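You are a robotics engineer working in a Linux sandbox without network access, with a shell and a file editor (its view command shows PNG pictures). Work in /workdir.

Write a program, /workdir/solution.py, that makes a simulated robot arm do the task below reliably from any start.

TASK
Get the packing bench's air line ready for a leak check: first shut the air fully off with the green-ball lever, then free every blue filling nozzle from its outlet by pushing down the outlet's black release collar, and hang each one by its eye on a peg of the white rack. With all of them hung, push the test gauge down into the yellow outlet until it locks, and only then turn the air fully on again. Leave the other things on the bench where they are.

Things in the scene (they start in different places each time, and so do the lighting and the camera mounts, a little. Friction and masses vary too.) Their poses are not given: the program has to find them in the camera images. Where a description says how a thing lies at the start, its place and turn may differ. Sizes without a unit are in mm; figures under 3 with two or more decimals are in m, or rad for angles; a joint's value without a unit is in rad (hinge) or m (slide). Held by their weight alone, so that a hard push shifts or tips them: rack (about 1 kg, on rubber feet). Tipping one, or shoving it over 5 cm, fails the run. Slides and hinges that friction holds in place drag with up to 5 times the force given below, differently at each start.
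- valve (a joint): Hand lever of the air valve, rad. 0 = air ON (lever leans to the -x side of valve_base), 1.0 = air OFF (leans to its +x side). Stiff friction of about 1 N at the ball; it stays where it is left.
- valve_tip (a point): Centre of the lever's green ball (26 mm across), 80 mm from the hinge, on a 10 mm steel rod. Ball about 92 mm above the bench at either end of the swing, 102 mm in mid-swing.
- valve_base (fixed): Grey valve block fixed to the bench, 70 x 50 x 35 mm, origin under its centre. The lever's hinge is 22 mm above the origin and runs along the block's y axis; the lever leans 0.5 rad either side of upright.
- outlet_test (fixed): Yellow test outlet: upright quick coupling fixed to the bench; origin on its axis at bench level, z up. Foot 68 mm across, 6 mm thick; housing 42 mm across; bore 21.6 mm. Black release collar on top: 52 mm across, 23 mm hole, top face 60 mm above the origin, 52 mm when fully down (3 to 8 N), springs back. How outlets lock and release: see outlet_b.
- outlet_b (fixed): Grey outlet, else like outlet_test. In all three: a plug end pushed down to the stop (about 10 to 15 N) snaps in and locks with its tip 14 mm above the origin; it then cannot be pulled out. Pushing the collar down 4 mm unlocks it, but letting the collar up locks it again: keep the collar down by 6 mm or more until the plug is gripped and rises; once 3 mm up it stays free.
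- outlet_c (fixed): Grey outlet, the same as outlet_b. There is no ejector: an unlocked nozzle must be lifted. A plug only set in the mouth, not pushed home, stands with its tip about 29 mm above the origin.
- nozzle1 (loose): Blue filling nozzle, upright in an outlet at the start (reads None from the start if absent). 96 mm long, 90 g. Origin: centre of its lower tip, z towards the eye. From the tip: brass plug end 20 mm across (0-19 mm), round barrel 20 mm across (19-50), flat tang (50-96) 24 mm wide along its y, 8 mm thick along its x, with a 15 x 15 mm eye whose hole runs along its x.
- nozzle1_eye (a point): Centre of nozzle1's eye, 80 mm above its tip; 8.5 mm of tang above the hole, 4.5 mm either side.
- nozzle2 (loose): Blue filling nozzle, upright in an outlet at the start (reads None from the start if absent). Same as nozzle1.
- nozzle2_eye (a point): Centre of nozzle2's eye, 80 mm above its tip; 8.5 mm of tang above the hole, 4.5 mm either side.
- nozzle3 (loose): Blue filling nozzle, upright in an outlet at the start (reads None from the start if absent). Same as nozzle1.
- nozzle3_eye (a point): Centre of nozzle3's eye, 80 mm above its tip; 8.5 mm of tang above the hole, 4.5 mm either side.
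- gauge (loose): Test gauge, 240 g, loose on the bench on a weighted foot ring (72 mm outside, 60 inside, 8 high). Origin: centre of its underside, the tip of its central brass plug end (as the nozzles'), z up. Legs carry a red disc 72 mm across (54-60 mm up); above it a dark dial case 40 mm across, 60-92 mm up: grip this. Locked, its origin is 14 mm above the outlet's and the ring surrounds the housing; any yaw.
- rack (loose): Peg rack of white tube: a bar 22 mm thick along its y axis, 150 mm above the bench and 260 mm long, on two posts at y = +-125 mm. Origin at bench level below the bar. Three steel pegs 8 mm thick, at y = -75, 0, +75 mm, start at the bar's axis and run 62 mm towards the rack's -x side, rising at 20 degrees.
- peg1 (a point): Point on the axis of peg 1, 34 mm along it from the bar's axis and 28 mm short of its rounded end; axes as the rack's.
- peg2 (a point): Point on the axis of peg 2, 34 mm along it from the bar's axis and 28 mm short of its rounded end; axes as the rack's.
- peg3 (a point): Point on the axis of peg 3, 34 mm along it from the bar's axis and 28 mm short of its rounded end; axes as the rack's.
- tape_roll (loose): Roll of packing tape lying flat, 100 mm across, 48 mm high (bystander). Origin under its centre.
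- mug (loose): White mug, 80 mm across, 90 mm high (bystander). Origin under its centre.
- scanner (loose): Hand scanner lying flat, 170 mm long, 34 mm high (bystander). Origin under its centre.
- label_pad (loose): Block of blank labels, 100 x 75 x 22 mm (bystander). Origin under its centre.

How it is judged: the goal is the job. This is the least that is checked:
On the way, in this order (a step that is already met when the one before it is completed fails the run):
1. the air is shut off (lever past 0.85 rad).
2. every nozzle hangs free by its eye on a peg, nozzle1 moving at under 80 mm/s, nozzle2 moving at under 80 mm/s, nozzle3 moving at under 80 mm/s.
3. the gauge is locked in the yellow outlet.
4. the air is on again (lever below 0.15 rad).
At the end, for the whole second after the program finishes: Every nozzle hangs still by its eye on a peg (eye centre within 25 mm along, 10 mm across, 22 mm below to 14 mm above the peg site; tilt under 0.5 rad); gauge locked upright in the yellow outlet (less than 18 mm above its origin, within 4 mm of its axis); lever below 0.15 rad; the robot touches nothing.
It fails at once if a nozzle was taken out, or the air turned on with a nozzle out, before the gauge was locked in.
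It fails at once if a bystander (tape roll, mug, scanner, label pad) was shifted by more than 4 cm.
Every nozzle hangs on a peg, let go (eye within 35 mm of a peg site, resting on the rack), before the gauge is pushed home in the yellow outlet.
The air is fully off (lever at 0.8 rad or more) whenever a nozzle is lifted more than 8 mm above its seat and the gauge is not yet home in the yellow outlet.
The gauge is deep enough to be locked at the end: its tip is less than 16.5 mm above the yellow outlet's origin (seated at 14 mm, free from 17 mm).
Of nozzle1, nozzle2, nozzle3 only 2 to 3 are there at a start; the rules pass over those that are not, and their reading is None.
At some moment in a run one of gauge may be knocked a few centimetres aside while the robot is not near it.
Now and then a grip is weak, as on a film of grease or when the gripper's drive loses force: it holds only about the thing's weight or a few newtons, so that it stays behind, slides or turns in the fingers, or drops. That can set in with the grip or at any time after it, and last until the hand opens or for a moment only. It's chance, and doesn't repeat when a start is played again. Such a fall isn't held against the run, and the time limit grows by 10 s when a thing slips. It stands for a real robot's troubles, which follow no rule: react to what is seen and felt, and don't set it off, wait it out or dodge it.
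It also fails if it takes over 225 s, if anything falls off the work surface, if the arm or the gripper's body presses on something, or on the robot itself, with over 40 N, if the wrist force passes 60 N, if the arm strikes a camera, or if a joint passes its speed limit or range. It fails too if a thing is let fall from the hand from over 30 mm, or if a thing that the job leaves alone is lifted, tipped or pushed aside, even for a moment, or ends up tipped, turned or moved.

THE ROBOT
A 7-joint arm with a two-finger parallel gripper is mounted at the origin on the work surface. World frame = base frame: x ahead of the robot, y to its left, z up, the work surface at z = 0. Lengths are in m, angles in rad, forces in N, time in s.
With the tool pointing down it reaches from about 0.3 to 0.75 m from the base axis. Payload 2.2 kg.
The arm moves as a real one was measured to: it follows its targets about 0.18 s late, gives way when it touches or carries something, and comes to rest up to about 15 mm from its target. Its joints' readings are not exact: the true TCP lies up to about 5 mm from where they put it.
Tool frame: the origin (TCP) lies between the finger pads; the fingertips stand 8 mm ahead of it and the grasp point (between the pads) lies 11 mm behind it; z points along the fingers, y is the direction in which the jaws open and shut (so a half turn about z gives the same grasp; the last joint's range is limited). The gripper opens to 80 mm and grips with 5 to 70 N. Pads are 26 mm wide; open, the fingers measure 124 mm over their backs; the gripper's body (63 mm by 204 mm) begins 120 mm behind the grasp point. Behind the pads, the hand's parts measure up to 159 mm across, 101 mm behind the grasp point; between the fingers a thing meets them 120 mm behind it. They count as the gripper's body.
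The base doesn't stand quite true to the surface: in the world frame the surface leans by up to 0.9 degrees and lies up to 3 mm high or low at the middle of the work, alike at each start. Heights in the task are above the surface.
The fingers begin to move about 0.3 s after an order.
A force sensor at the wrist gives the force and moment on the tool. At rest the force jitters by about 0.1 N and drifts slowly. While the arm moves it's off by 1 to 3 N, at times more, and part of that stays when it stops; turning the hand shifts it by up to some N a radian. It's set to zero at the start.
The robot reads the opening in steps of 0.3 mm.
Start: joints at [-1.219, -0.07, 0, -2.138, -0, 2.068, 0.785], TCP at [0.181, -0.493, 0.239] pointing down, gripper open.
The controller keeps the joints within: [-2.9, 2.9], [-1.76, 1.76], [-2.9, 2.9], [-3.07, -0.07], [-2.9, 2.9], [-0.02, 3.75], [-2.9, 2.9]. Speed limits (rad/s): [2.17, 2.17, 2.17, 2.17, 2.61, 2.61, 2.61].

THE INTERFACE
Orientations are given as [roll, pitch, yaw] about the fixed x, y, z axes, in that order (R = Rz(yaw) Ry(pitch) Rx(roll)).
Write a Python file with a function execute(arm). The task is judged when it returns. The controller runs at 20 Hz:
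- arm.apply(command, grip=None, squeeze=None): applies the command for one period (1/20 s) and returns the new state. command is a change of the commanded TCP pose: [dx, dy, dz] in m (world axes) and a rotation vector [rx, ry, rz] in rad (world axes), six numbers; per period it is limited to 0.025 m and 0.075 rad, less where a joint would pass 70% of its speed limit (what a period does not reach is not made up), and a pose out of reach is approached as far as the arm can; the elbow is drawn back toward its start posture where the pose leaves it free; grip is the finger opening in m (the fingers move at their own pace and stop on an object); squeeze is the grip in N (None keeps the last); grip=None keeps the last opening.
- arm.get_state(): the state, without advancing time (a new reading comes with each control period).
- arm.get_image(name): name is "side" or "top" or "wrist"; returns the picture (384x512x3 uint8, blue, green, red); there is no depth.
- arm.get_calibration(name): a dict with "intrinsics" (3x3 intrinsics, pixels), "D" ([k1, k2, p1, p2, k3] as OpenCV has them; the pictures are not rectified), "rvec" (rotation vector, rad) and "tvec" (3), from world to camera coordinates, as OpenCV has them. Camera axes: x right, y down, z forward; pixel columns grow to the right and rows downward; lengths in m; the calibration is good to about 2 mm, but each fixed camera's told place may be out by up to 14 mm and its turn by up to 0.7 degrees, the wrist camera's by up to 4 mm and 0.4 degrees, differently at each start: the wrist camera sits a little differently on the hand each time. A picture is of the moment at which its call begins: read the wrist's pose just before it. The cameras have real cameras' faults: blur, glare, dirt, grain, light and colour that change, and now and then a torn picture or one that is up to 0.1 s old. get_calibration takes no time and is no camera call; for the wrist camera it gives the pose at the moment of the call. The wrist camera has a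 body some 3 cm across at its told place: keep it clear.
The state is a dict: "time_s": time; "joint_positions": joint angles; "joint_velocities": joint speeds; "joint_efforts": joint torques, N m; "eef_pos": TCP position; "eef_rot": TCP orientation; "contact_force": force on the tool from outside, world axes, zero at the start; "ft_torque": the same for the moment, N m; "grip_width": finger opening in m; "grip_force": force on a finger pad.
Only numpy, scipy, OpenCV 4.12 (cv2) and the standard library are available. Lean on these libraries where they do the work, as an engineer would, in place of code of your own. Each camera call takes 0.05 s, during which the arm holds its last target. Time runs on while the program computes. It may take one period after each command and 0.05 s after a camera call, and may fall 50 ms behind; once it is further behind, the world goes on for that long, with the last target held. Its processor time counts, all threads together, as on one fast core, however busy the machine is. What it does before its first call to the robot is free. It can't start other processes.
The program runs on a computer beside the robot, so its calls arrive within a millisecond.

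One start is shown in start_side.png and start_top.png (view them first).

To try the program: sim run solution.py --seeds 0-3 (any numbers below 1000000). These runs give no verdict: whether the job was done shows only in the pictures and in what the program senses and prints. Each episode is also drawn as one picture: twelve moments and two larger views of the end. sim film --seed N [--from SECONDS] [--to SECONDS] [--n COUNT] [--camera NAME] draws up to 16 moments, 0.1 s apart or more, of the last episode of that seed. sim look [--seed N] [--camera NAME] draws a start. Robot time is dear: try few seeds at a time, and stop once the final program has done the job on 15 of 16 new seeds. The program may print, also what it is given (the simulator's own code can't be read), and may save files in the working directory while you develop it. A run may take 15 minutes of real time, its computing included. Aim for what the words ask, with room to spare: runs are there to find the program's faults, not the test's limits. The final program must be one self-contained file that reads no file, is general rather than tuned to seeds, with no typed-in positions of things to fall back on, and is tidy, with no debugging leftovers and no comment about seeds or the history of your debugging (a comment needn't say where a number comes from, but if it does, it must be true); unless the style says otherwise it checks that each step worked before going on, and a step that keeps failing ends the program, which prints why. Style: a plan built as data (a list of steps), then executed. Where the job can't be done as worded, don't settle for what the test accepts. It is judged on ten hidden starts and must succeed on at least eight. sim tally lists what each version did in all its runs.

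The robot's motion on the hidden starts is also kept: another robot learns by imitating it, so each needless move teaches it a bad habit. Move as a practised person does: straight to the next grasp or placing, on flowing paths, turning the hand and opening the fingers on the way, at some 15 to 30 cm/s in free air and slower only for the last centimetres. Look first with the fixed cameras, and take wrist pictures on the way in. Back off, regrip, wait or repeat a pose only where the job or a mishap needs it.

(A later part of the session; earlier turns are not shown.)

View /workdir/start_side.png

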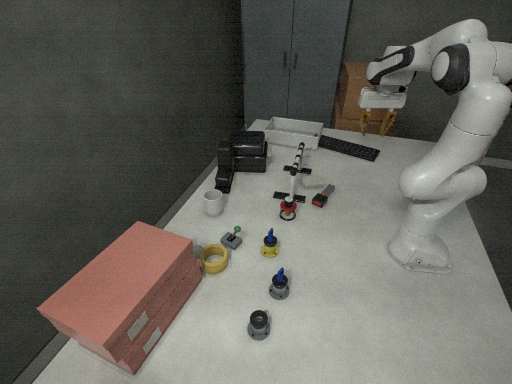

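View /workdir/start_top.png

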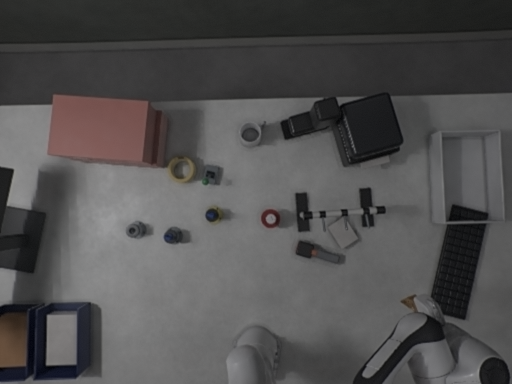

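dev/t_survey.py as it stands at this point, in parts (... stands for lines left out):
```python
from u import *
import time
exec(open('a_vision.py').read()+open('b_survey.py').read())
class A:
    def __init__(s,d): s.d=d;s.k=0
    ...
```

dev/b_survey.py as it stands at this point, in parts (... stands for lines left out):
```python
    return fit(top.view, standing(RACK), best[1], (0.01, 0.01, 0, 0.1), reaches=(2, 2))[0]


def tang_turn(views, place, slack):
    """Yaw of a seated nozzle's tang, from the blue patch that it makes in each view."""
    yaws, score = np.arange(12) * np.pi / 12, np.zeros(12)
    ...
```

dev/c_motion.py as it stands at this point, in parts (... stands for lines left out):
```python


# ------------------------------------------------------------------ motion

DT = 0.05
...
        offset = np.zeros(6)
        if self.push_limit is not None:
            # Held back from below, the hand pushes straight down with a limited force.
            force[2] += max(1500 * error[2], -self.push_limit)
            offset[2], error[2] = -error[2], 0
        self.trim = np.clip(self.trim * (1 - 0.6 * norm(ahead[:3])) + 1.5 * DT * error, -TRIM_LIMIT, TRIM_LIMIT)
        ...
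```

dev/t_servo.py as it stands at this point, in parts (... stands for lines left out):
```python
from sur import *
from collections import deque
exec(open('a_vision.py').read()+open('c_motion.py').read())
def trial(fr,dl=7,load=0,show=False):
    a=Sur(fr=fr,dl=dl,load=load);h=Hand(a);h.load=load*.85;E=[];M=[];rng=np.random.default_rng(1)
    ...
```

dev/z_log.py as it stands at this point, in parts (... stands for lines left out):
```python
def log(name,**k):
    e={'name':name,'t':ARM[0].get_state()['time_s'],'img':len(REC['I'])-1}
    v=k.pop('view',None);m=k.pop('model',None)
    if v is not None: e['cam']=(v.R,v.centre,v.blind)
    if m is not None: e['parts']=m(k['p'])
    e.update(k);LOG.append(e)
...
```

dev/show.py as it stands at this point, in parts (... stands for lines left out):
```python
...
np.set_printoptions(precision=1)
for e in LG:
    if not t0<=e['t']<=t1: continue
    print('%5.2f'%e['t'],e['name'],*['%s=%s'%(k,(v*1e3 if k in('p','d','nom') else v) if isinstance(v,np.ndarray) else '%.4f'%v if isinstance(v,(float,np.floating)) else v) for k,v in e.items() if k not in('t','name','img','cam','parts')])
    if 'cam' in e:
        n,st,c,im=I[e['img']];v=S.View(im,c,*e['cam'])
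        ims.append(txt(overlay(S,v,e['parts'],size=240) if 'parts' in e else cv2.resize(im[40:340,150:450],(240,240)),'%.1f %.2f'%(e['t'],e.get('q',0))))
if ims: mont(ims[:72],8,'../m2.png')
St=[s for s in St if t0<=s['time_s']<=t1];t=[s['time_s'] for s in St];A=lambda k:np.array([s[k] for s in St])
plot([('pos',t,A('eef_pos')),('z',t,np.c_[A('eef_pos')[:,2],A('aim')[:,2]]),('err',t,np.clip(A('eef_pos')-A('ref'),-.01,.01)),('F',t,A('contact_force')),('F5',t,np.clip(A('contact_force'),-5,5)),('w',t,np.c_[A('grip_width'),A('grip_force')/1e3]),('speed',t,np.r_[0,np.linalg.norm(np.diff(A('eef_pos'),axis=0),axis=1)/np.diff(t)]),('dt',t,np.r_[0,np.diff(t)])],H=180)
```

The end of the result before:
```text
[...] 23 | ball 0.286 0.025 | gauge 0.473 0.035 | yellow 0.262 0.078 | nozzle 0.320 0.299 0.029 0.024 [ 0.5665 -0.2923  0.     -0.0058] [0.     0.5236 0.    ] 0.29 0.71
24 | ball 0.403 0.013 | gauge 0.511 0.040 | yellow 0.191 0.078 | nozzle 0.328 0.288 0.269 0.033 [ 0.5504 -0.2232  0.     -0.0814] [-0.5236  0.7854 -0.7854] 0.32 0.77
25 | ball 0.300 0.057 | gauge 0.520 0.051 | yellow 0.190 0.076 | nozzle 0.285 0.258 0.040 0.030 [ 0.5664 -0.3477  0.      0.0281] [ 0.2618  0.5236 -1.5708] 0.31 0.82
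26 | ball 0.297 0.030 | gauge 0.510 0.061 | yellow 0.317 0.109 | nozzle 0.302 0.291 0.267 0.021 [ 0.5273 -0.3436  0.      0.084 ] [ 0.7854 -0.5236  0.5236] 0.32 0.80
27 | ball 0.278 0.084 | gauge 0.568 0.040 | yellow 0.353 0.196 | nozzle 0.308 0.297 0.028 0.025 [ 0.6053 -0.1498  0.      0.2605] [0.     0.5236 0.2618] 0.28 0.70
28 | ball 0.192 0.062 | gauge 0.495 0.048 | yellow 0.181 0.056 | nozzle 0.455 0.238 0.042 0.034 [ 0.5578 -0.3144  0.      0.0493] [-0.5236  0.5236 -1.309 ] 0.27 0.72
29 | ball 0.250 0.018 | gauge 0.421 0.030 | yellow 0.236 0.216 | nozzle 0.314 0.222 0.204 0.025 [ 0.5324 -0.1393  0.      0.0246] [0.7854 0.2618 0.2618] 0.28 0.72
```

```bash
cd /workdir/dev; time bash go.sh 2; python3 show.py 2
```

View /workdir/m.png

View /workdir/m2.png

```text
seed 2: ran (20.37 s, 0.12 s of it while the program computed)
  peaks (forces smoothed over 0.04 s; joint_speed as a share of its limit): {'wrist_N': 24.58, 'joint_speed': 0.44}
  printed:
      0.0 s: shut the air off
      6.8 s: free the nozzle in the grey outlet
     10.5 s: hang the nozzle
     14.7 s: free the nozzle in the yellow outlet
    stopped: the fingers missed the tang
    ID 6ec2434f
seed 2 drawn, picture: /workdir/pics/film_34_2.png
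1 run

 0.40 mount p=[-2.2  1.3  1.3 -1.7 -0.4  2.7] q=0.8779
 3.33 valve p=[ 639.7  116.8   -1.6 -354.8    0. ] q=0.5205 speed=0.2890
 3.52 valve p=[ 641.3  119.6   -2.2 -293.7    0. ] q=0.5901 speed=0.2292
 3.73 valve p=[ 642.4  121.9   -2.  -300.4    0. ] q=0.5245 speed=0.1675
 3.92 valve p=[ 642.2  122.7   -1.9 -271.6    0. ] q=0.5585 speed=0.1294
 6.88 lever p=[ 643.1  119.6   -8.2 -304.5  928.9] q=0.5918 guess=0.9500
 7.33 grey outlet p=[  527.7   186.2     0.  -1570.8] q=0.0000 speed=0.2157
 7.53 grey outlet p=[533.6 188.5  -0.3   3. ] q=0.7670 speed=0.2155
 7.72 grey outlet p=[ 523.4  195.    -1.2 -215.2] q=0.5804 speed=0.2530
 7.92 grey outlet p=[ 529.5  190.4   -3.5 -262.2] q=0.6410 speed=0.1180
 8.12 grey outlet p=[ 528.8  191.    -4.3 -261.3] q=0.6464 speed=0.1280
 8.32 grey outlet p=[ 528.1  191.7   -5.2 -264. ] q=0.6527 speed=0.0878
 9.28 pressed z=0.0529 f=[-1.2 -1.7 17.1]
 9.93 closed w=0.0215 z=0.0530 f=[ 2.8  1.4 15. ] d=[ 0.6  1.3 61. ]
10.62 held p=[ -1.2  -0.3 -35.1  -2.6] q=0.6874 nom=[ -0.1   0.  -34.    0. ]
10.82 held p=[ -1.5  -0.4 -34.5   0.3] q=0.7039 nom=[ -0.1   0.  -34.    0. ]
11.03 held p=[ -1.6  -0.4 -34.4   2.1] q=0.6573 nom=[ -0.1   0.  -34.    0. ]
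11.22 held p=[ -1.6  -0.4 -34.4   2.3] q=0.6531 nom=[ -0.1   0.  -34.    0. ]
11.43 held p=[ -1.6  -0.4 -34.4   2.1] q=0.6576 nom=[ -0.1   0.  -34.    0. ]
11.62 held p=[ -1.6  -0.4 -34.5   1.1] q=0.6507 nom=[ -0.1   0.  -34.    0. ]
11.82 held p=[ -1.7  -0.4 -34.4   1.6] q=0.6550 nom=[ -0.1   0.  -34.    0. ]
12.03 rack p=[ 552.6 -301.5   -1.6  -52.3] q=0.5910 speed=0.2543
12.22 rack p=[ 553.3 -301.7   -1.4  -44.2] q=0.5628 speed=0.2621
12.43 rack p=[ 551.8 -299.    -4.5  -46.5] q=0.6472 speed=0.1552
12.62 rack p=[ 551.9 -299.9   -5.   -47.8] q=0.7375 speed=0.0944
12.82 rack p=[ 551.8 -299.8   -5.2  -45.5] q=0.7340 speed=0.1008
13.03 rack p=[ 551.9 -299.6   -4.8  -47.2] q=0.7923 speed=0.0279
13.22 rack p=[ 551.9 -299.5   -4.9  -47.2] q=0.8156 speed=0.0072
13.43 rack p=[ 552.  -299.6   -4.8  -45.9] q=0.7552 speed=0.0553
14.78 hung
16.38 yellow outlet p=[443.5 253.2  -1.9 -48.6] q=0.5923 speed=0.2721
16.57 yellow outlet p=[443.1 263.3  -3.3  14.5] q=0.6918 speed=0.2243
16.77 yellow outlet p=[443.8 256.7  -4.3 -48.6] q=0.7438 speed=0.1530
16.98 yellow outlet p=[443.6 256.4  -5.2 -45.7] q=0.7364 speed=0.0939
17.18 yellow outlet p=[443.8 255.8  -5.9 -45.4] q=0.6538 speed=0.0972
17.38 yellow outlet p=[443.3 256.3  -5.7 -71.6] q=0.6614 speed=0.1073
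17.57 yellow outlet p=[442.6 256.8  -4.6 -88.2] q=0.6909 speed=0.0981
18.43 pressed z=0.0547 f=[-6.1 -3.4 24.1]
19.07 closed w=0.0182 z=0.0546 f=[-0.7  0.4 16.5] d=[ 0.2  1.2 62.6]

real	1m56.432s
user	0m0.123s
sys	0m0.068s
```

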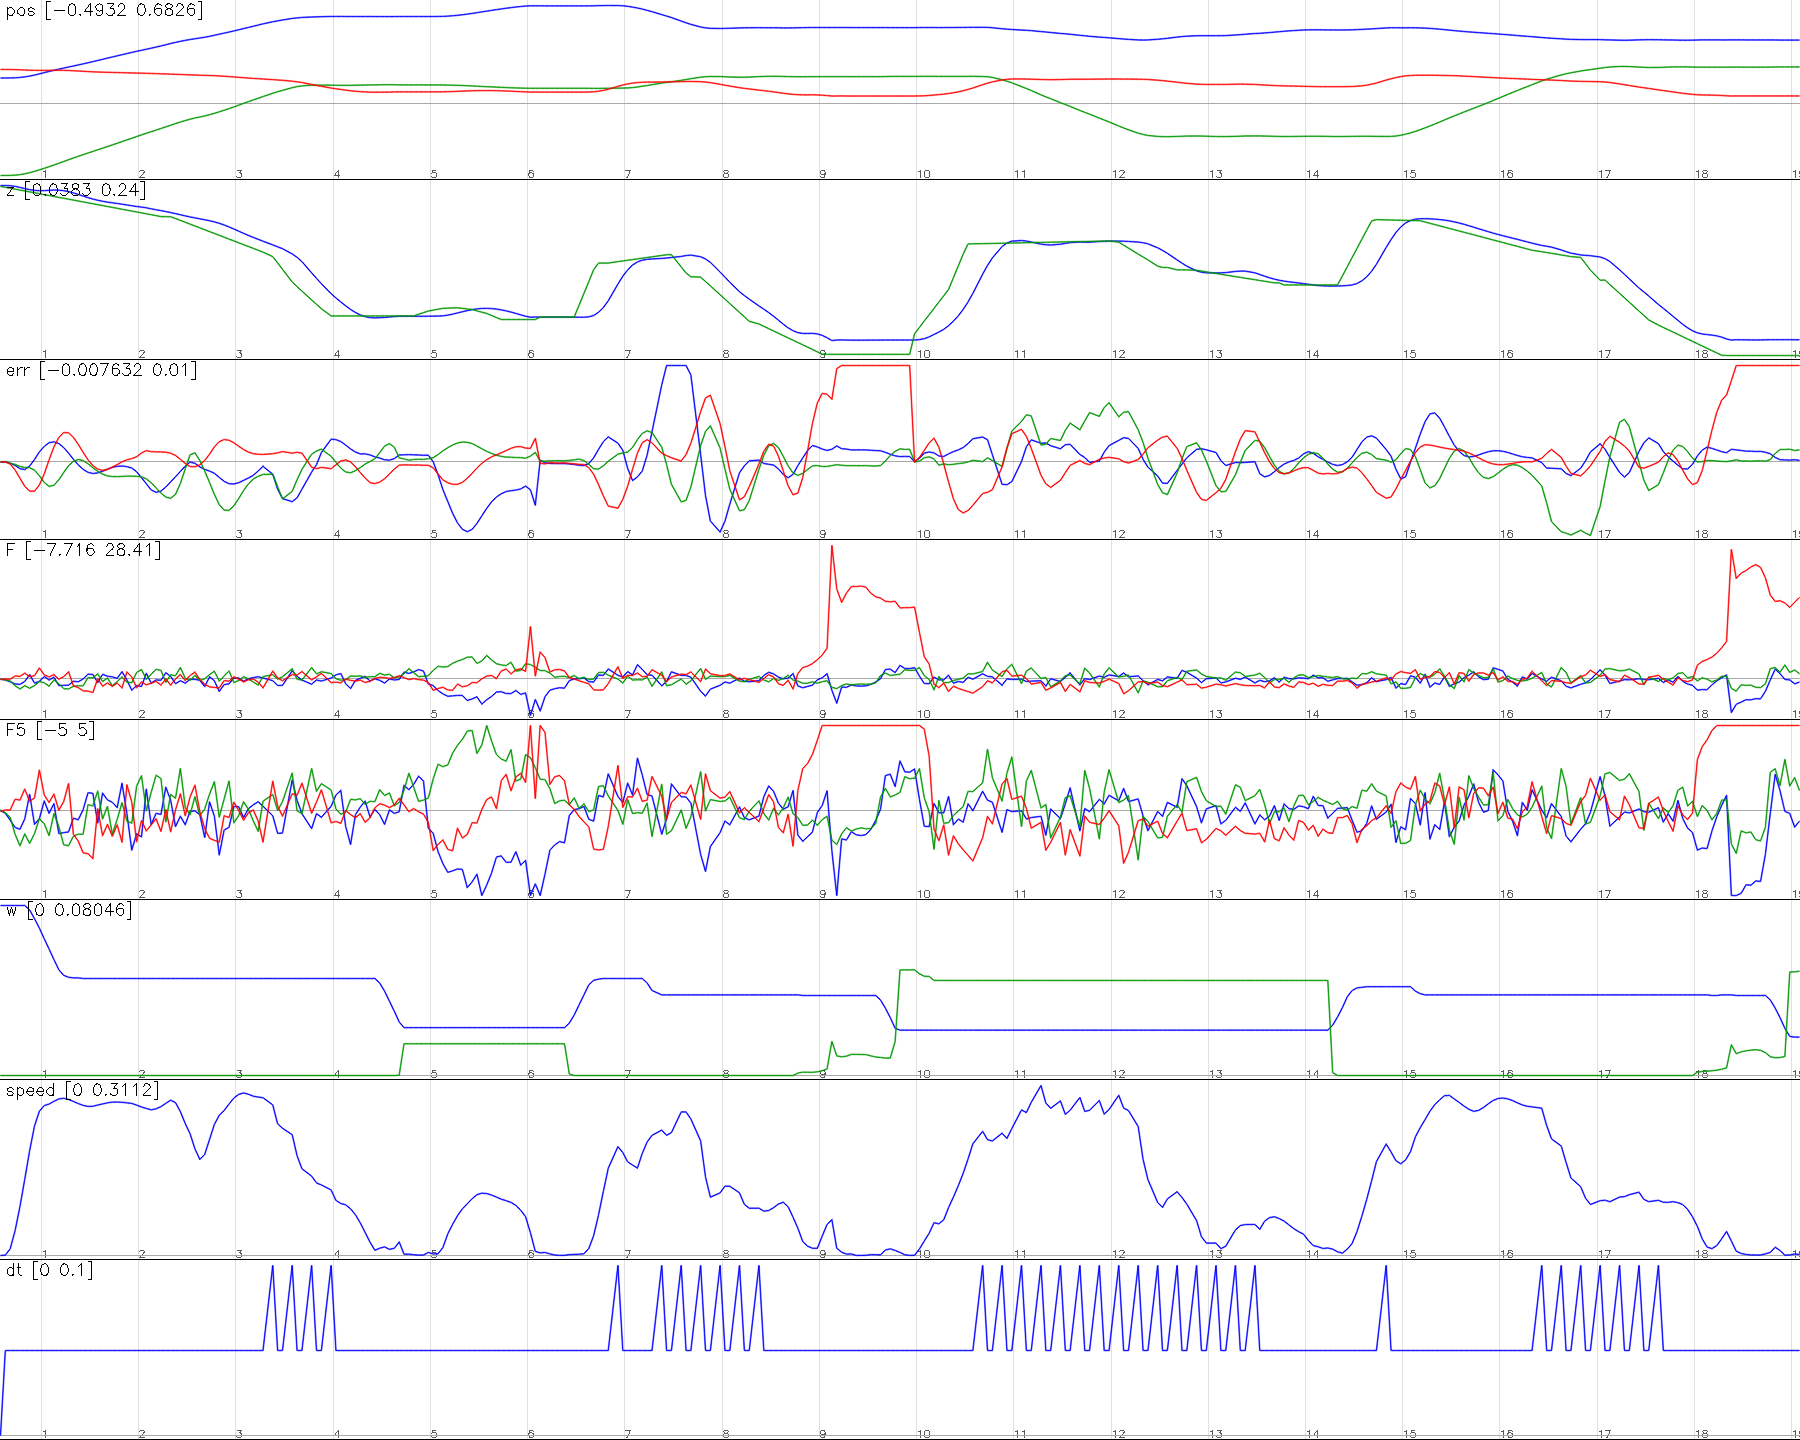

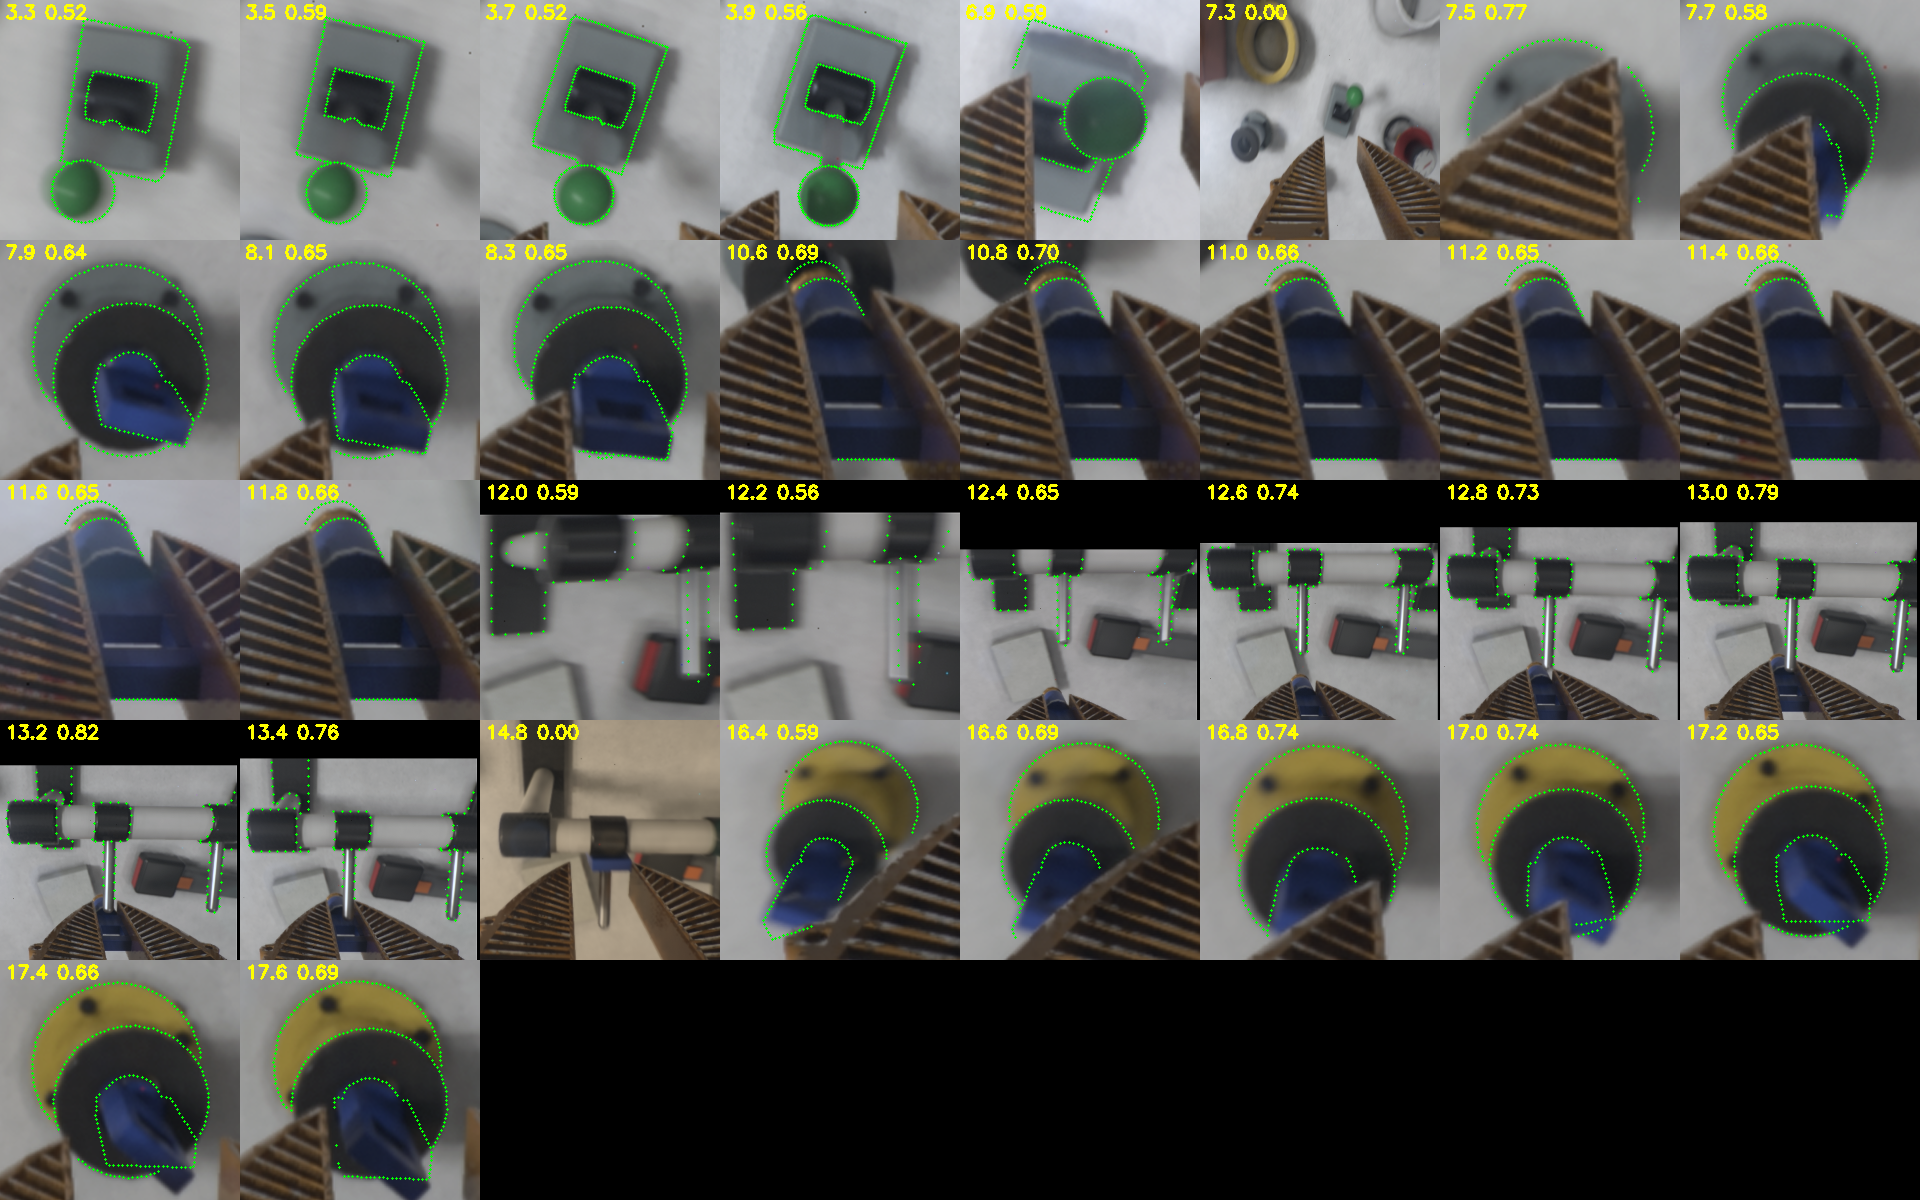

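```bash
cd /workdir/dev; cat > ed.py <<'E'
def rep(f,*pairs):
    s=open(f).read()
    for a,b in zip(pairs[::2],pairs[1::2]):
        assert s.count(a)==1,(s.count(a),a)
        s=s.replace(a,b)
    open(f,'w').write(s)
def between(f,a,b,new):
    s=open(f).read();i=s.index(a);j=s.index(b,i) if b else len(s);open(f,'w').write(s[:i]+new+s[j:])
E
python3 - <<'E'
from ed import *
rep('a_vision.py',
"self.R, self.centre, self.blind = rotation, centre, list(blind)","self.R, self.centre = rotation, centre\n        self.blind, self.backdrop = list(blind), []     # known parts before and behind what is looked for",
"layers = list(parts) + [(points, BENCH) for points in view.blind]","seen = list(parts) + view.backdrop\n        layers = seen + view.blind",
"depth = [norm(points.mean(0) - view.centre) for points, _ in parts] + [0] * len(view.blind)","depth = [norm(points.mean(0) - view.centre) for points, _ in parts]\n        depth += [np.inf] * len(view.backdrop) + [0] * len(view.blind)",
"if k >= len(parts):","if k >= len(seen):","(outer <= len(parts))","(outer <= len(seen))",
"NOZZLE = TANG + [(disc(10, 19, 50), BLUE), (disc(10, 0, 19), BRASS)]","BARREL = [(disc(10, 19, 50), BLUE), (np.vstack([disc(10, 8, 19), disc(7, 0, 8)]), BRASS)]")
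between('b_survey.py','def tang_turn',None,'''TANG_YAWS = np.arange(18) * np.pi / 18


def tang_evidence(view, place):
    """How well a seated nozzle at each of TANG_YAWS explains the blue in a view (0 for the best)."""
    stub = view.project(SEATED_NOZZLE[0][0] + place)
    tangs = [view.project(corners(standing(SEATED_NOZZLE[1:])((*place, yaw)))) for yaw in TANG_YAWS]
    low, high = np.min(tangs, (0, 1)) - 4, np.max(tangs, (0, 1)) + 4
    if (low < 0).any() or (high > view.image.shape[1::-1]).any():
        return np.zeros(len(TANG_YAWS))
    zoom = 40 / max(high - low)

    def mask(outlines):
        canvas = np.zeros((46, 46), np.uint8)
        for outline in outlines:
            cv2.fillConvexPoly(canvas, cv2.convexHull(np.int32(((outline - low) * zoom + 3) * 16)), 1, shift=4)
        return np.float32(canvas)

    visible = 1 - cv2.dilate(mask([view.project(points) for points, _ in view.blind]), np.ones((3, 3)))
    share = 1 - np.sum(mask(tangs) * (1 - visible)) / mask(tangs).sum()
    b, g, r = cv2.split(view.sample(low + (np.dstack(np.meshgrid(np.arange(46), np.arange(46))) - 3) / zoom))
    blue = np.maximum(b - (g + r) / 2, 0)
    blue = np.minimum(blue, 0.6 * blue.max()) * visible
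    templates = [cv2.GaussianBlur(mask([stub, tang]), (0, 0), zoom) * visible for tang in tangs]
    score = np.array([cv2.matchTemplate(blue, t[3:-3, 3:-3], cv2.TM_CCOEFF_NORMED).max() for t in templates])
    return (score - score.max()) * share ** 4 * min(1, 1 / zoom)
''')
between('d_job.py','class Outlet','# ------------------------------------------------------------','''class Outlet(Thing):
    """The yaw in its pose is that of the nozzle's tang."""

    def __init__(self, place, yellow, loaded):
        super().__init__("yellow outlet" if yellow else "grey outlet", self.shape, (*place, 0, 0),
                         (0.01, 0.01, 0.002, 0.1))
        self.parts, self.loaded = outlet_shape(YELLOW if yellow else GREY), loaded
        self.evidence = np.zeros(len(TANG_YAWS))

    def shape(self, p):
        return standing(self.parts + SEATED_NOZZLE * self.loaded)(p)

    def weigh_tang(self, view, place, weight=1.0):
        self.evidence += weight * tang_evidence(view, place)
        turn = wrap(TANG_YAWS[np.argmax(self.evidence)] - self.pose[3], np.pi)
        if abs(turn) > 0.17:
            self.pose[3] += turn
            for pose in self.fits:
                pose[3] = self.pose[3]

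    def glimpse(self, view, search, weight=1.0):
        """Use a distant view for the tang's yaw only."""
        pose, support = fit(view, self.shape, self.pose, (0.01, 0.01, 0, 0), search, (2, 2))
        if support > 0.45:
            self.weigh_tang(view, pose[:3], weight)
        log('glimpse', p=pose, q=support, yaw=self.pose[3], model=self.shape, view=view)

    def see(self, view, speed):
        seen = super().see(view, speed)
        if seen and self.loaded:
            self.weigh_tang(view, self.fits[-1][:3], 0.2 / (0.1 + speed))
        return seen


''')
rep('d_job.py',
"blind = [points for points, _ in placed(finger_shape(hand.width) + list(held), hand.p, hand.R)]","blind = placed(finger_shape(hand.width) + list(held), hand.p, hand.R)",
"        view.blind = [points for points, _ in finger_shape(self.hand.width)]\n","        far, near = finger_shape(self.hand.width)[::1 if self.centre[1] < 0 else -1]\n        view.blind, view.backdrop = [near], [far]\n",
'Outlet(places["yellow"], True), []','Outlet(places["yellow"], True, False), []',
"            self.loaded.append(Outlet(place, yellow, tang_turn([top.view, side.view], np.r_[place, 0], 0.025)))\n","""            self.loaded.append(Outlet(place, yellow, True))
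            self.loaded[-1].glimpse(top.view, 0.012)
            self.loaded[-1].glimpse(side.view, 0.05)
""",
"""        hand.open(opening)
        self.rise(valve.place[2] + 0.15)
        hand.hold(lambda: hand.p[2] > valve.place[2] + 0.1, 0.5)
        valve.pose[4] = np.clip(valve.read_lever(self.camera.look()), 0, 1)
""","""        hand.open(opening)
        valve.pose[4] = np.clip(valve.read_lever(self.camera.look()), 0, 1)
        self.rise(valve.place[2] + 0.15)
""",
"""                self.see(thing, self.camera.look())
        return watch""","""                view = self.camera.look()
                self.see(thing, view)
                for outlet in self.loaded:
                    if outlet.loaded and outlet is not thing and self.valve.turn_known and view.shows(outlet.place):
                        outlet.glimpse(view, 0.015, 0.1 / (0.1 + norm(self.hand.velocity)))
        return watch""",
"hand.push_limit = 15","hand.push_limit = 13",
"if not 19 * MM < width < 27 * MM","if not 20 * MM < width < 27 * MM",
"return placed(NOZZLE, p[:3] - rotation @ EYE, rotation)","tang = [(TANG[0][0] * (1, max(self.hand.width, 20 * MM) / (23.6 * MM), 1), BLUE)]\n        return placed(tang + BARREL, p[:3] - rotation @ EYE, rotation)",
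"    @staticmethod\n    def held_nozzle(p):","    def held_nozzle(self, p):",
"if abs(valve.pose[4] - angle) > 0.08","if abs(valve.pose[4] - angle) > 0.1",
)
rep('a_vision.py',"    def sample(self","""    def shows(self, point):
        pixel = self.project(point[None])[0]
        return (pixel > 30).all() and (pixel < np.array(self.image.shape[1::-1]) - 30).all()

    def sample(self""")
rep('c_motion.py',"max(1500 * error[2], -self.push_limit)","max(1500 * error[2] - 2, -self.push_limit)")
rep('z_log.py',"e['cam']=(v.R,v.centre,v.blind)","e['cam']=(v.R,v.centre,v.blind);e['bd']=v.backdrop\n    if v is not None and norm(v.centre-REC_C(v))>1e9: pass".split("\n")[0]+";e['K']=v.K[0,0]")
rep('show.py',"n,st,c,im=I[e['img']];v=S.View(im,c,*e['cam'])","n,st,c,im=[i for i in I[:e['img']+1] if i[2]['intrinsics'][0,0]==e['K']][-1];v=S.View(im,c,*e['cam']);v.backdrop=e['bd']","'cam','parts')","'cam','parts','bd','K')","ims[:72],8","ims[:96],8")
E
time bash go.sh 2; python3 show.py 2
```

View /workdir/m.png

View /workdir/m2.png

```text
seed 2: ran (20.01 s, 0.11 s of it while the program computed)
  peaks (forces smoothed over 0.04 s; joint_speed as a share of its limit): {'wrist_N': 24.27, 'joint_speed': 0.5}
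  printed:
      0.0 s: shut the air off
      6.7 s: free the nozzle in the grey outlet
     10.3 s: hang the nozzle
     14.5 s: free the nozzle in the yellow outlet
    stopped: the fingers missed the tang
    ID 6ec2434f
seed 2 drawn, picture: /workdir/pics/film_35_2.png
1 run

 0.40 mount p=[-2.2  1.3  1.3 -1.7 -0.4  2.7] q=0.8779
 0.51 glimpse p=[450.9 259.5   0.    0. ] q=0.8511 yaw=-1.0472
 0.51 glimpse p=[  453.9   268.1     0.  -1047.2] q=0.9150 yaw=-0.8727
 0.51 glimpse p=[537.3 194.7   0.    0. ] q=0.8655 yaw=-0.5236
 0.51 glimpse p=[ 539.6  204.6    0.  -523.6] q=0.9239 yaw=-0.3491
 3.31 valve p=[ 640.   118.    -2.2 -336.6    0. ] q=0.5116 speed=0.2891
 3.31 glimpse p=[ 445.9  249.4    0.  -872.7] q=0.5255 yaw=-0.8727
 3.31 glimpse p=[ 531.2  187.9    0.  -349.1] q=0.5915 yaw=-0.3491
 3.51 valve p=[ 641.2  119.6   -2.6 -291.     0. ] q=0.5995 speed=0.2297
 3.51 glimpse p=[ 444.5  252.2    0.  -872.7] q=0.6267 yaw=-0.8727
 3.51 glimpse p=[ 531.4  187.5    0.  -349.1] q=0.6685 yaw=-0.3491
 3.71 valve p=[ 642.4  121.9   -2.2 -298.2    0. ] q=0.5315 speed=0.1686
 3.71 glimpse p=[ 453.9  249.4    0.  -872.7] q=0.5421 yaw=-0.8727
 3.71 glimpse p=[ 531.9  189.3    0.  -349.1] q=0.8583 yaw=-0.3491
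 3.91 valve p=[ 642.2  122.7   -1.8 -273.6    0. ] q=0.5467 speed=0.1300
 3.91 glimpse p=[ 453.1  265.     0.  -872.7] q=0.2771 yaw=-0.8727
 3.91 glimpse p=[ 531.4  190.8    0.  -349.1] q=0.8886 yaw=-0.3491
 6.51 lever p=[ 641.9  120.3   -6.7 -301.4  947. ] q=0.5848 guess=0.9500
 7.21 grey outlet p=[ 527.8  186.7    0.  -349.1] q=0.0000 speed=0.2337
 7.21 glimpse p=[ 443.8  258.7    0.  -872.7] q=0.0000 yaw=-0.8727
 7.41 grey outlet p=[ 532.8  189.5   -1.6 -340.8] q=0.7056 speed=0.2225
 7.41 glimpse p=[ 443.8  258.7    0.  -872.7] q=0.0000 yaw=-0.8727
 7.61 grey outlet p=[ 532.2  190.4   -2.9 -286.4] q=0.6043 speed=0.2473
 7.61 glimpse p=[ 443.8  258.7    0.  -872.7] q=0.0000 yaw=-0.8727
 7.81 grey outlet p=[ 529.4  191.4   -4.1 -265.2] q=0.6335 speed=0.1071
 7.81 glimpse p=[ 445.9  255.5    0.  -872.7] q=0.9259 yaw=-0.8727
 8.01 grey outlet p=[ 528.9  191.8   -4.2 -244.4] q=0.6299 speed=0.1278
 8.01 glimpse p=[ 443.8  258.7    0.  -872.7] q=0.0000 yaw=-0.8727
 8.21 grey outlet p=[ 528.   192.    -5.6 -281.4] q=0.6556 speed=0.1004
 8.21 glimpse p=[ 443.8  258.7    0.  -872.7] q=0.0000 yaw=-0.8727
 9.06 pressed z=0.0530 f=[-5.6 -1.1 24.3]
 9.71 closed w=0.0215 z=0.0530 f=[ 1.6  1.7 12.7] d=[ 1.   0.9 61. ]
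10.41 held p=[ -2.2  -0.2 -31.   -4.4] q=0.6696 nom=[ -0.6   0.  -34.    0. ]
10.61 held p=[ -2.2  -0.2 -31.   -2.6] q=0.7155 nom=[ -0.6   0.  -34.    0. ]
10.81 held p=[ -2.2  -0.2 -31.   -1.7] q=0.7247 nom=[ -0.6   0.  -34.    0. ]
11.01 held p=[ -2.2  -0.2 -31.1  -1.4] q=0.7237 nom=[ -0.6   0.  -34.    0. ]
11.21 held p=[ -2.2  -0.2 -31.   -1.1] q=0.7772 nom=[ -0.6   0.  -34.    0. ]
11.41 held p=[ -2.1  -0.2 -31.3  -2.6] q=0.7455 nom=[ -0.6   0.  -34.    0. ]
11.61 held p=[ -2.4  -0.2 -30.7  -0.1] q=0.8019 nom=[ -0.6   0.  -34.    0. ]
11.81 rack p=[ 552.6 -301.6   -1.9  -51.9] q=0.6099 speed=0.2547
12.01 rack p=[ 552.2 -301.7   -1.7  -49.4] q=0.6054 speed=0.2628
12.21 rack p=[ 551.9 -299.    -4.5  -45.8] q=0.6296 speed=0.1563
12.41 rack p=[ 552.  -299.9   -5.1  -47.4] q=0.7270 speed=0.0950
12.61 rack p=[ 551.7 -299.8   -5.1  -44.4] q=0.7205 speed=0.0994
12.81 rack p=[ 552.1 -299.8   -4.7  -43.4] q=0.7830 speed=0.0246
13.01 rack p=[ 552.1 -299.5   -4.6  -44.9] q=0.8002 speed=0.0077
13.21 rack p=[ 551.8 -299.7   -5.1  -45.2] q=0.7772 speed=0.0534
14.56 hung
16.16 yellow outlet p=[ 444.4  250.9   -0.6 -894.7] q=0.7008 speed=0.2707
16.36 yellow outlet p=[ 444.4  255.4   -1.2 -905.3] q=0.7837 speed=0.2234
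16.56 yellow outlet p=[ 444.7  257.8   -3.5 -860.3] q=0.7316 speed=0.2199
16.76 yellow outlet p=[ 444.8  258.5   -2.6 -767.4] q=0.7392 speed=0.1550
16.96 yellow outlet p=[ 444.   258.5   -3.2 -735.5] q=0.7942 speed=0.0540
17.16 yellow outlet p=[ 443.8  258.6   -3.2 -745.9] q=0.8102 speed=0.0484
18.06 pressed z=0.0496 f=[-0.8 -1.8 19.9]
18.71 closed w=0.0197 z=0.0508 f=[ 3.8 -0.9 13.2] d=[ 2.3 -0.8 58.8]

real	2m1.967s
user	0m0.136s
sys	0m0.067s
```

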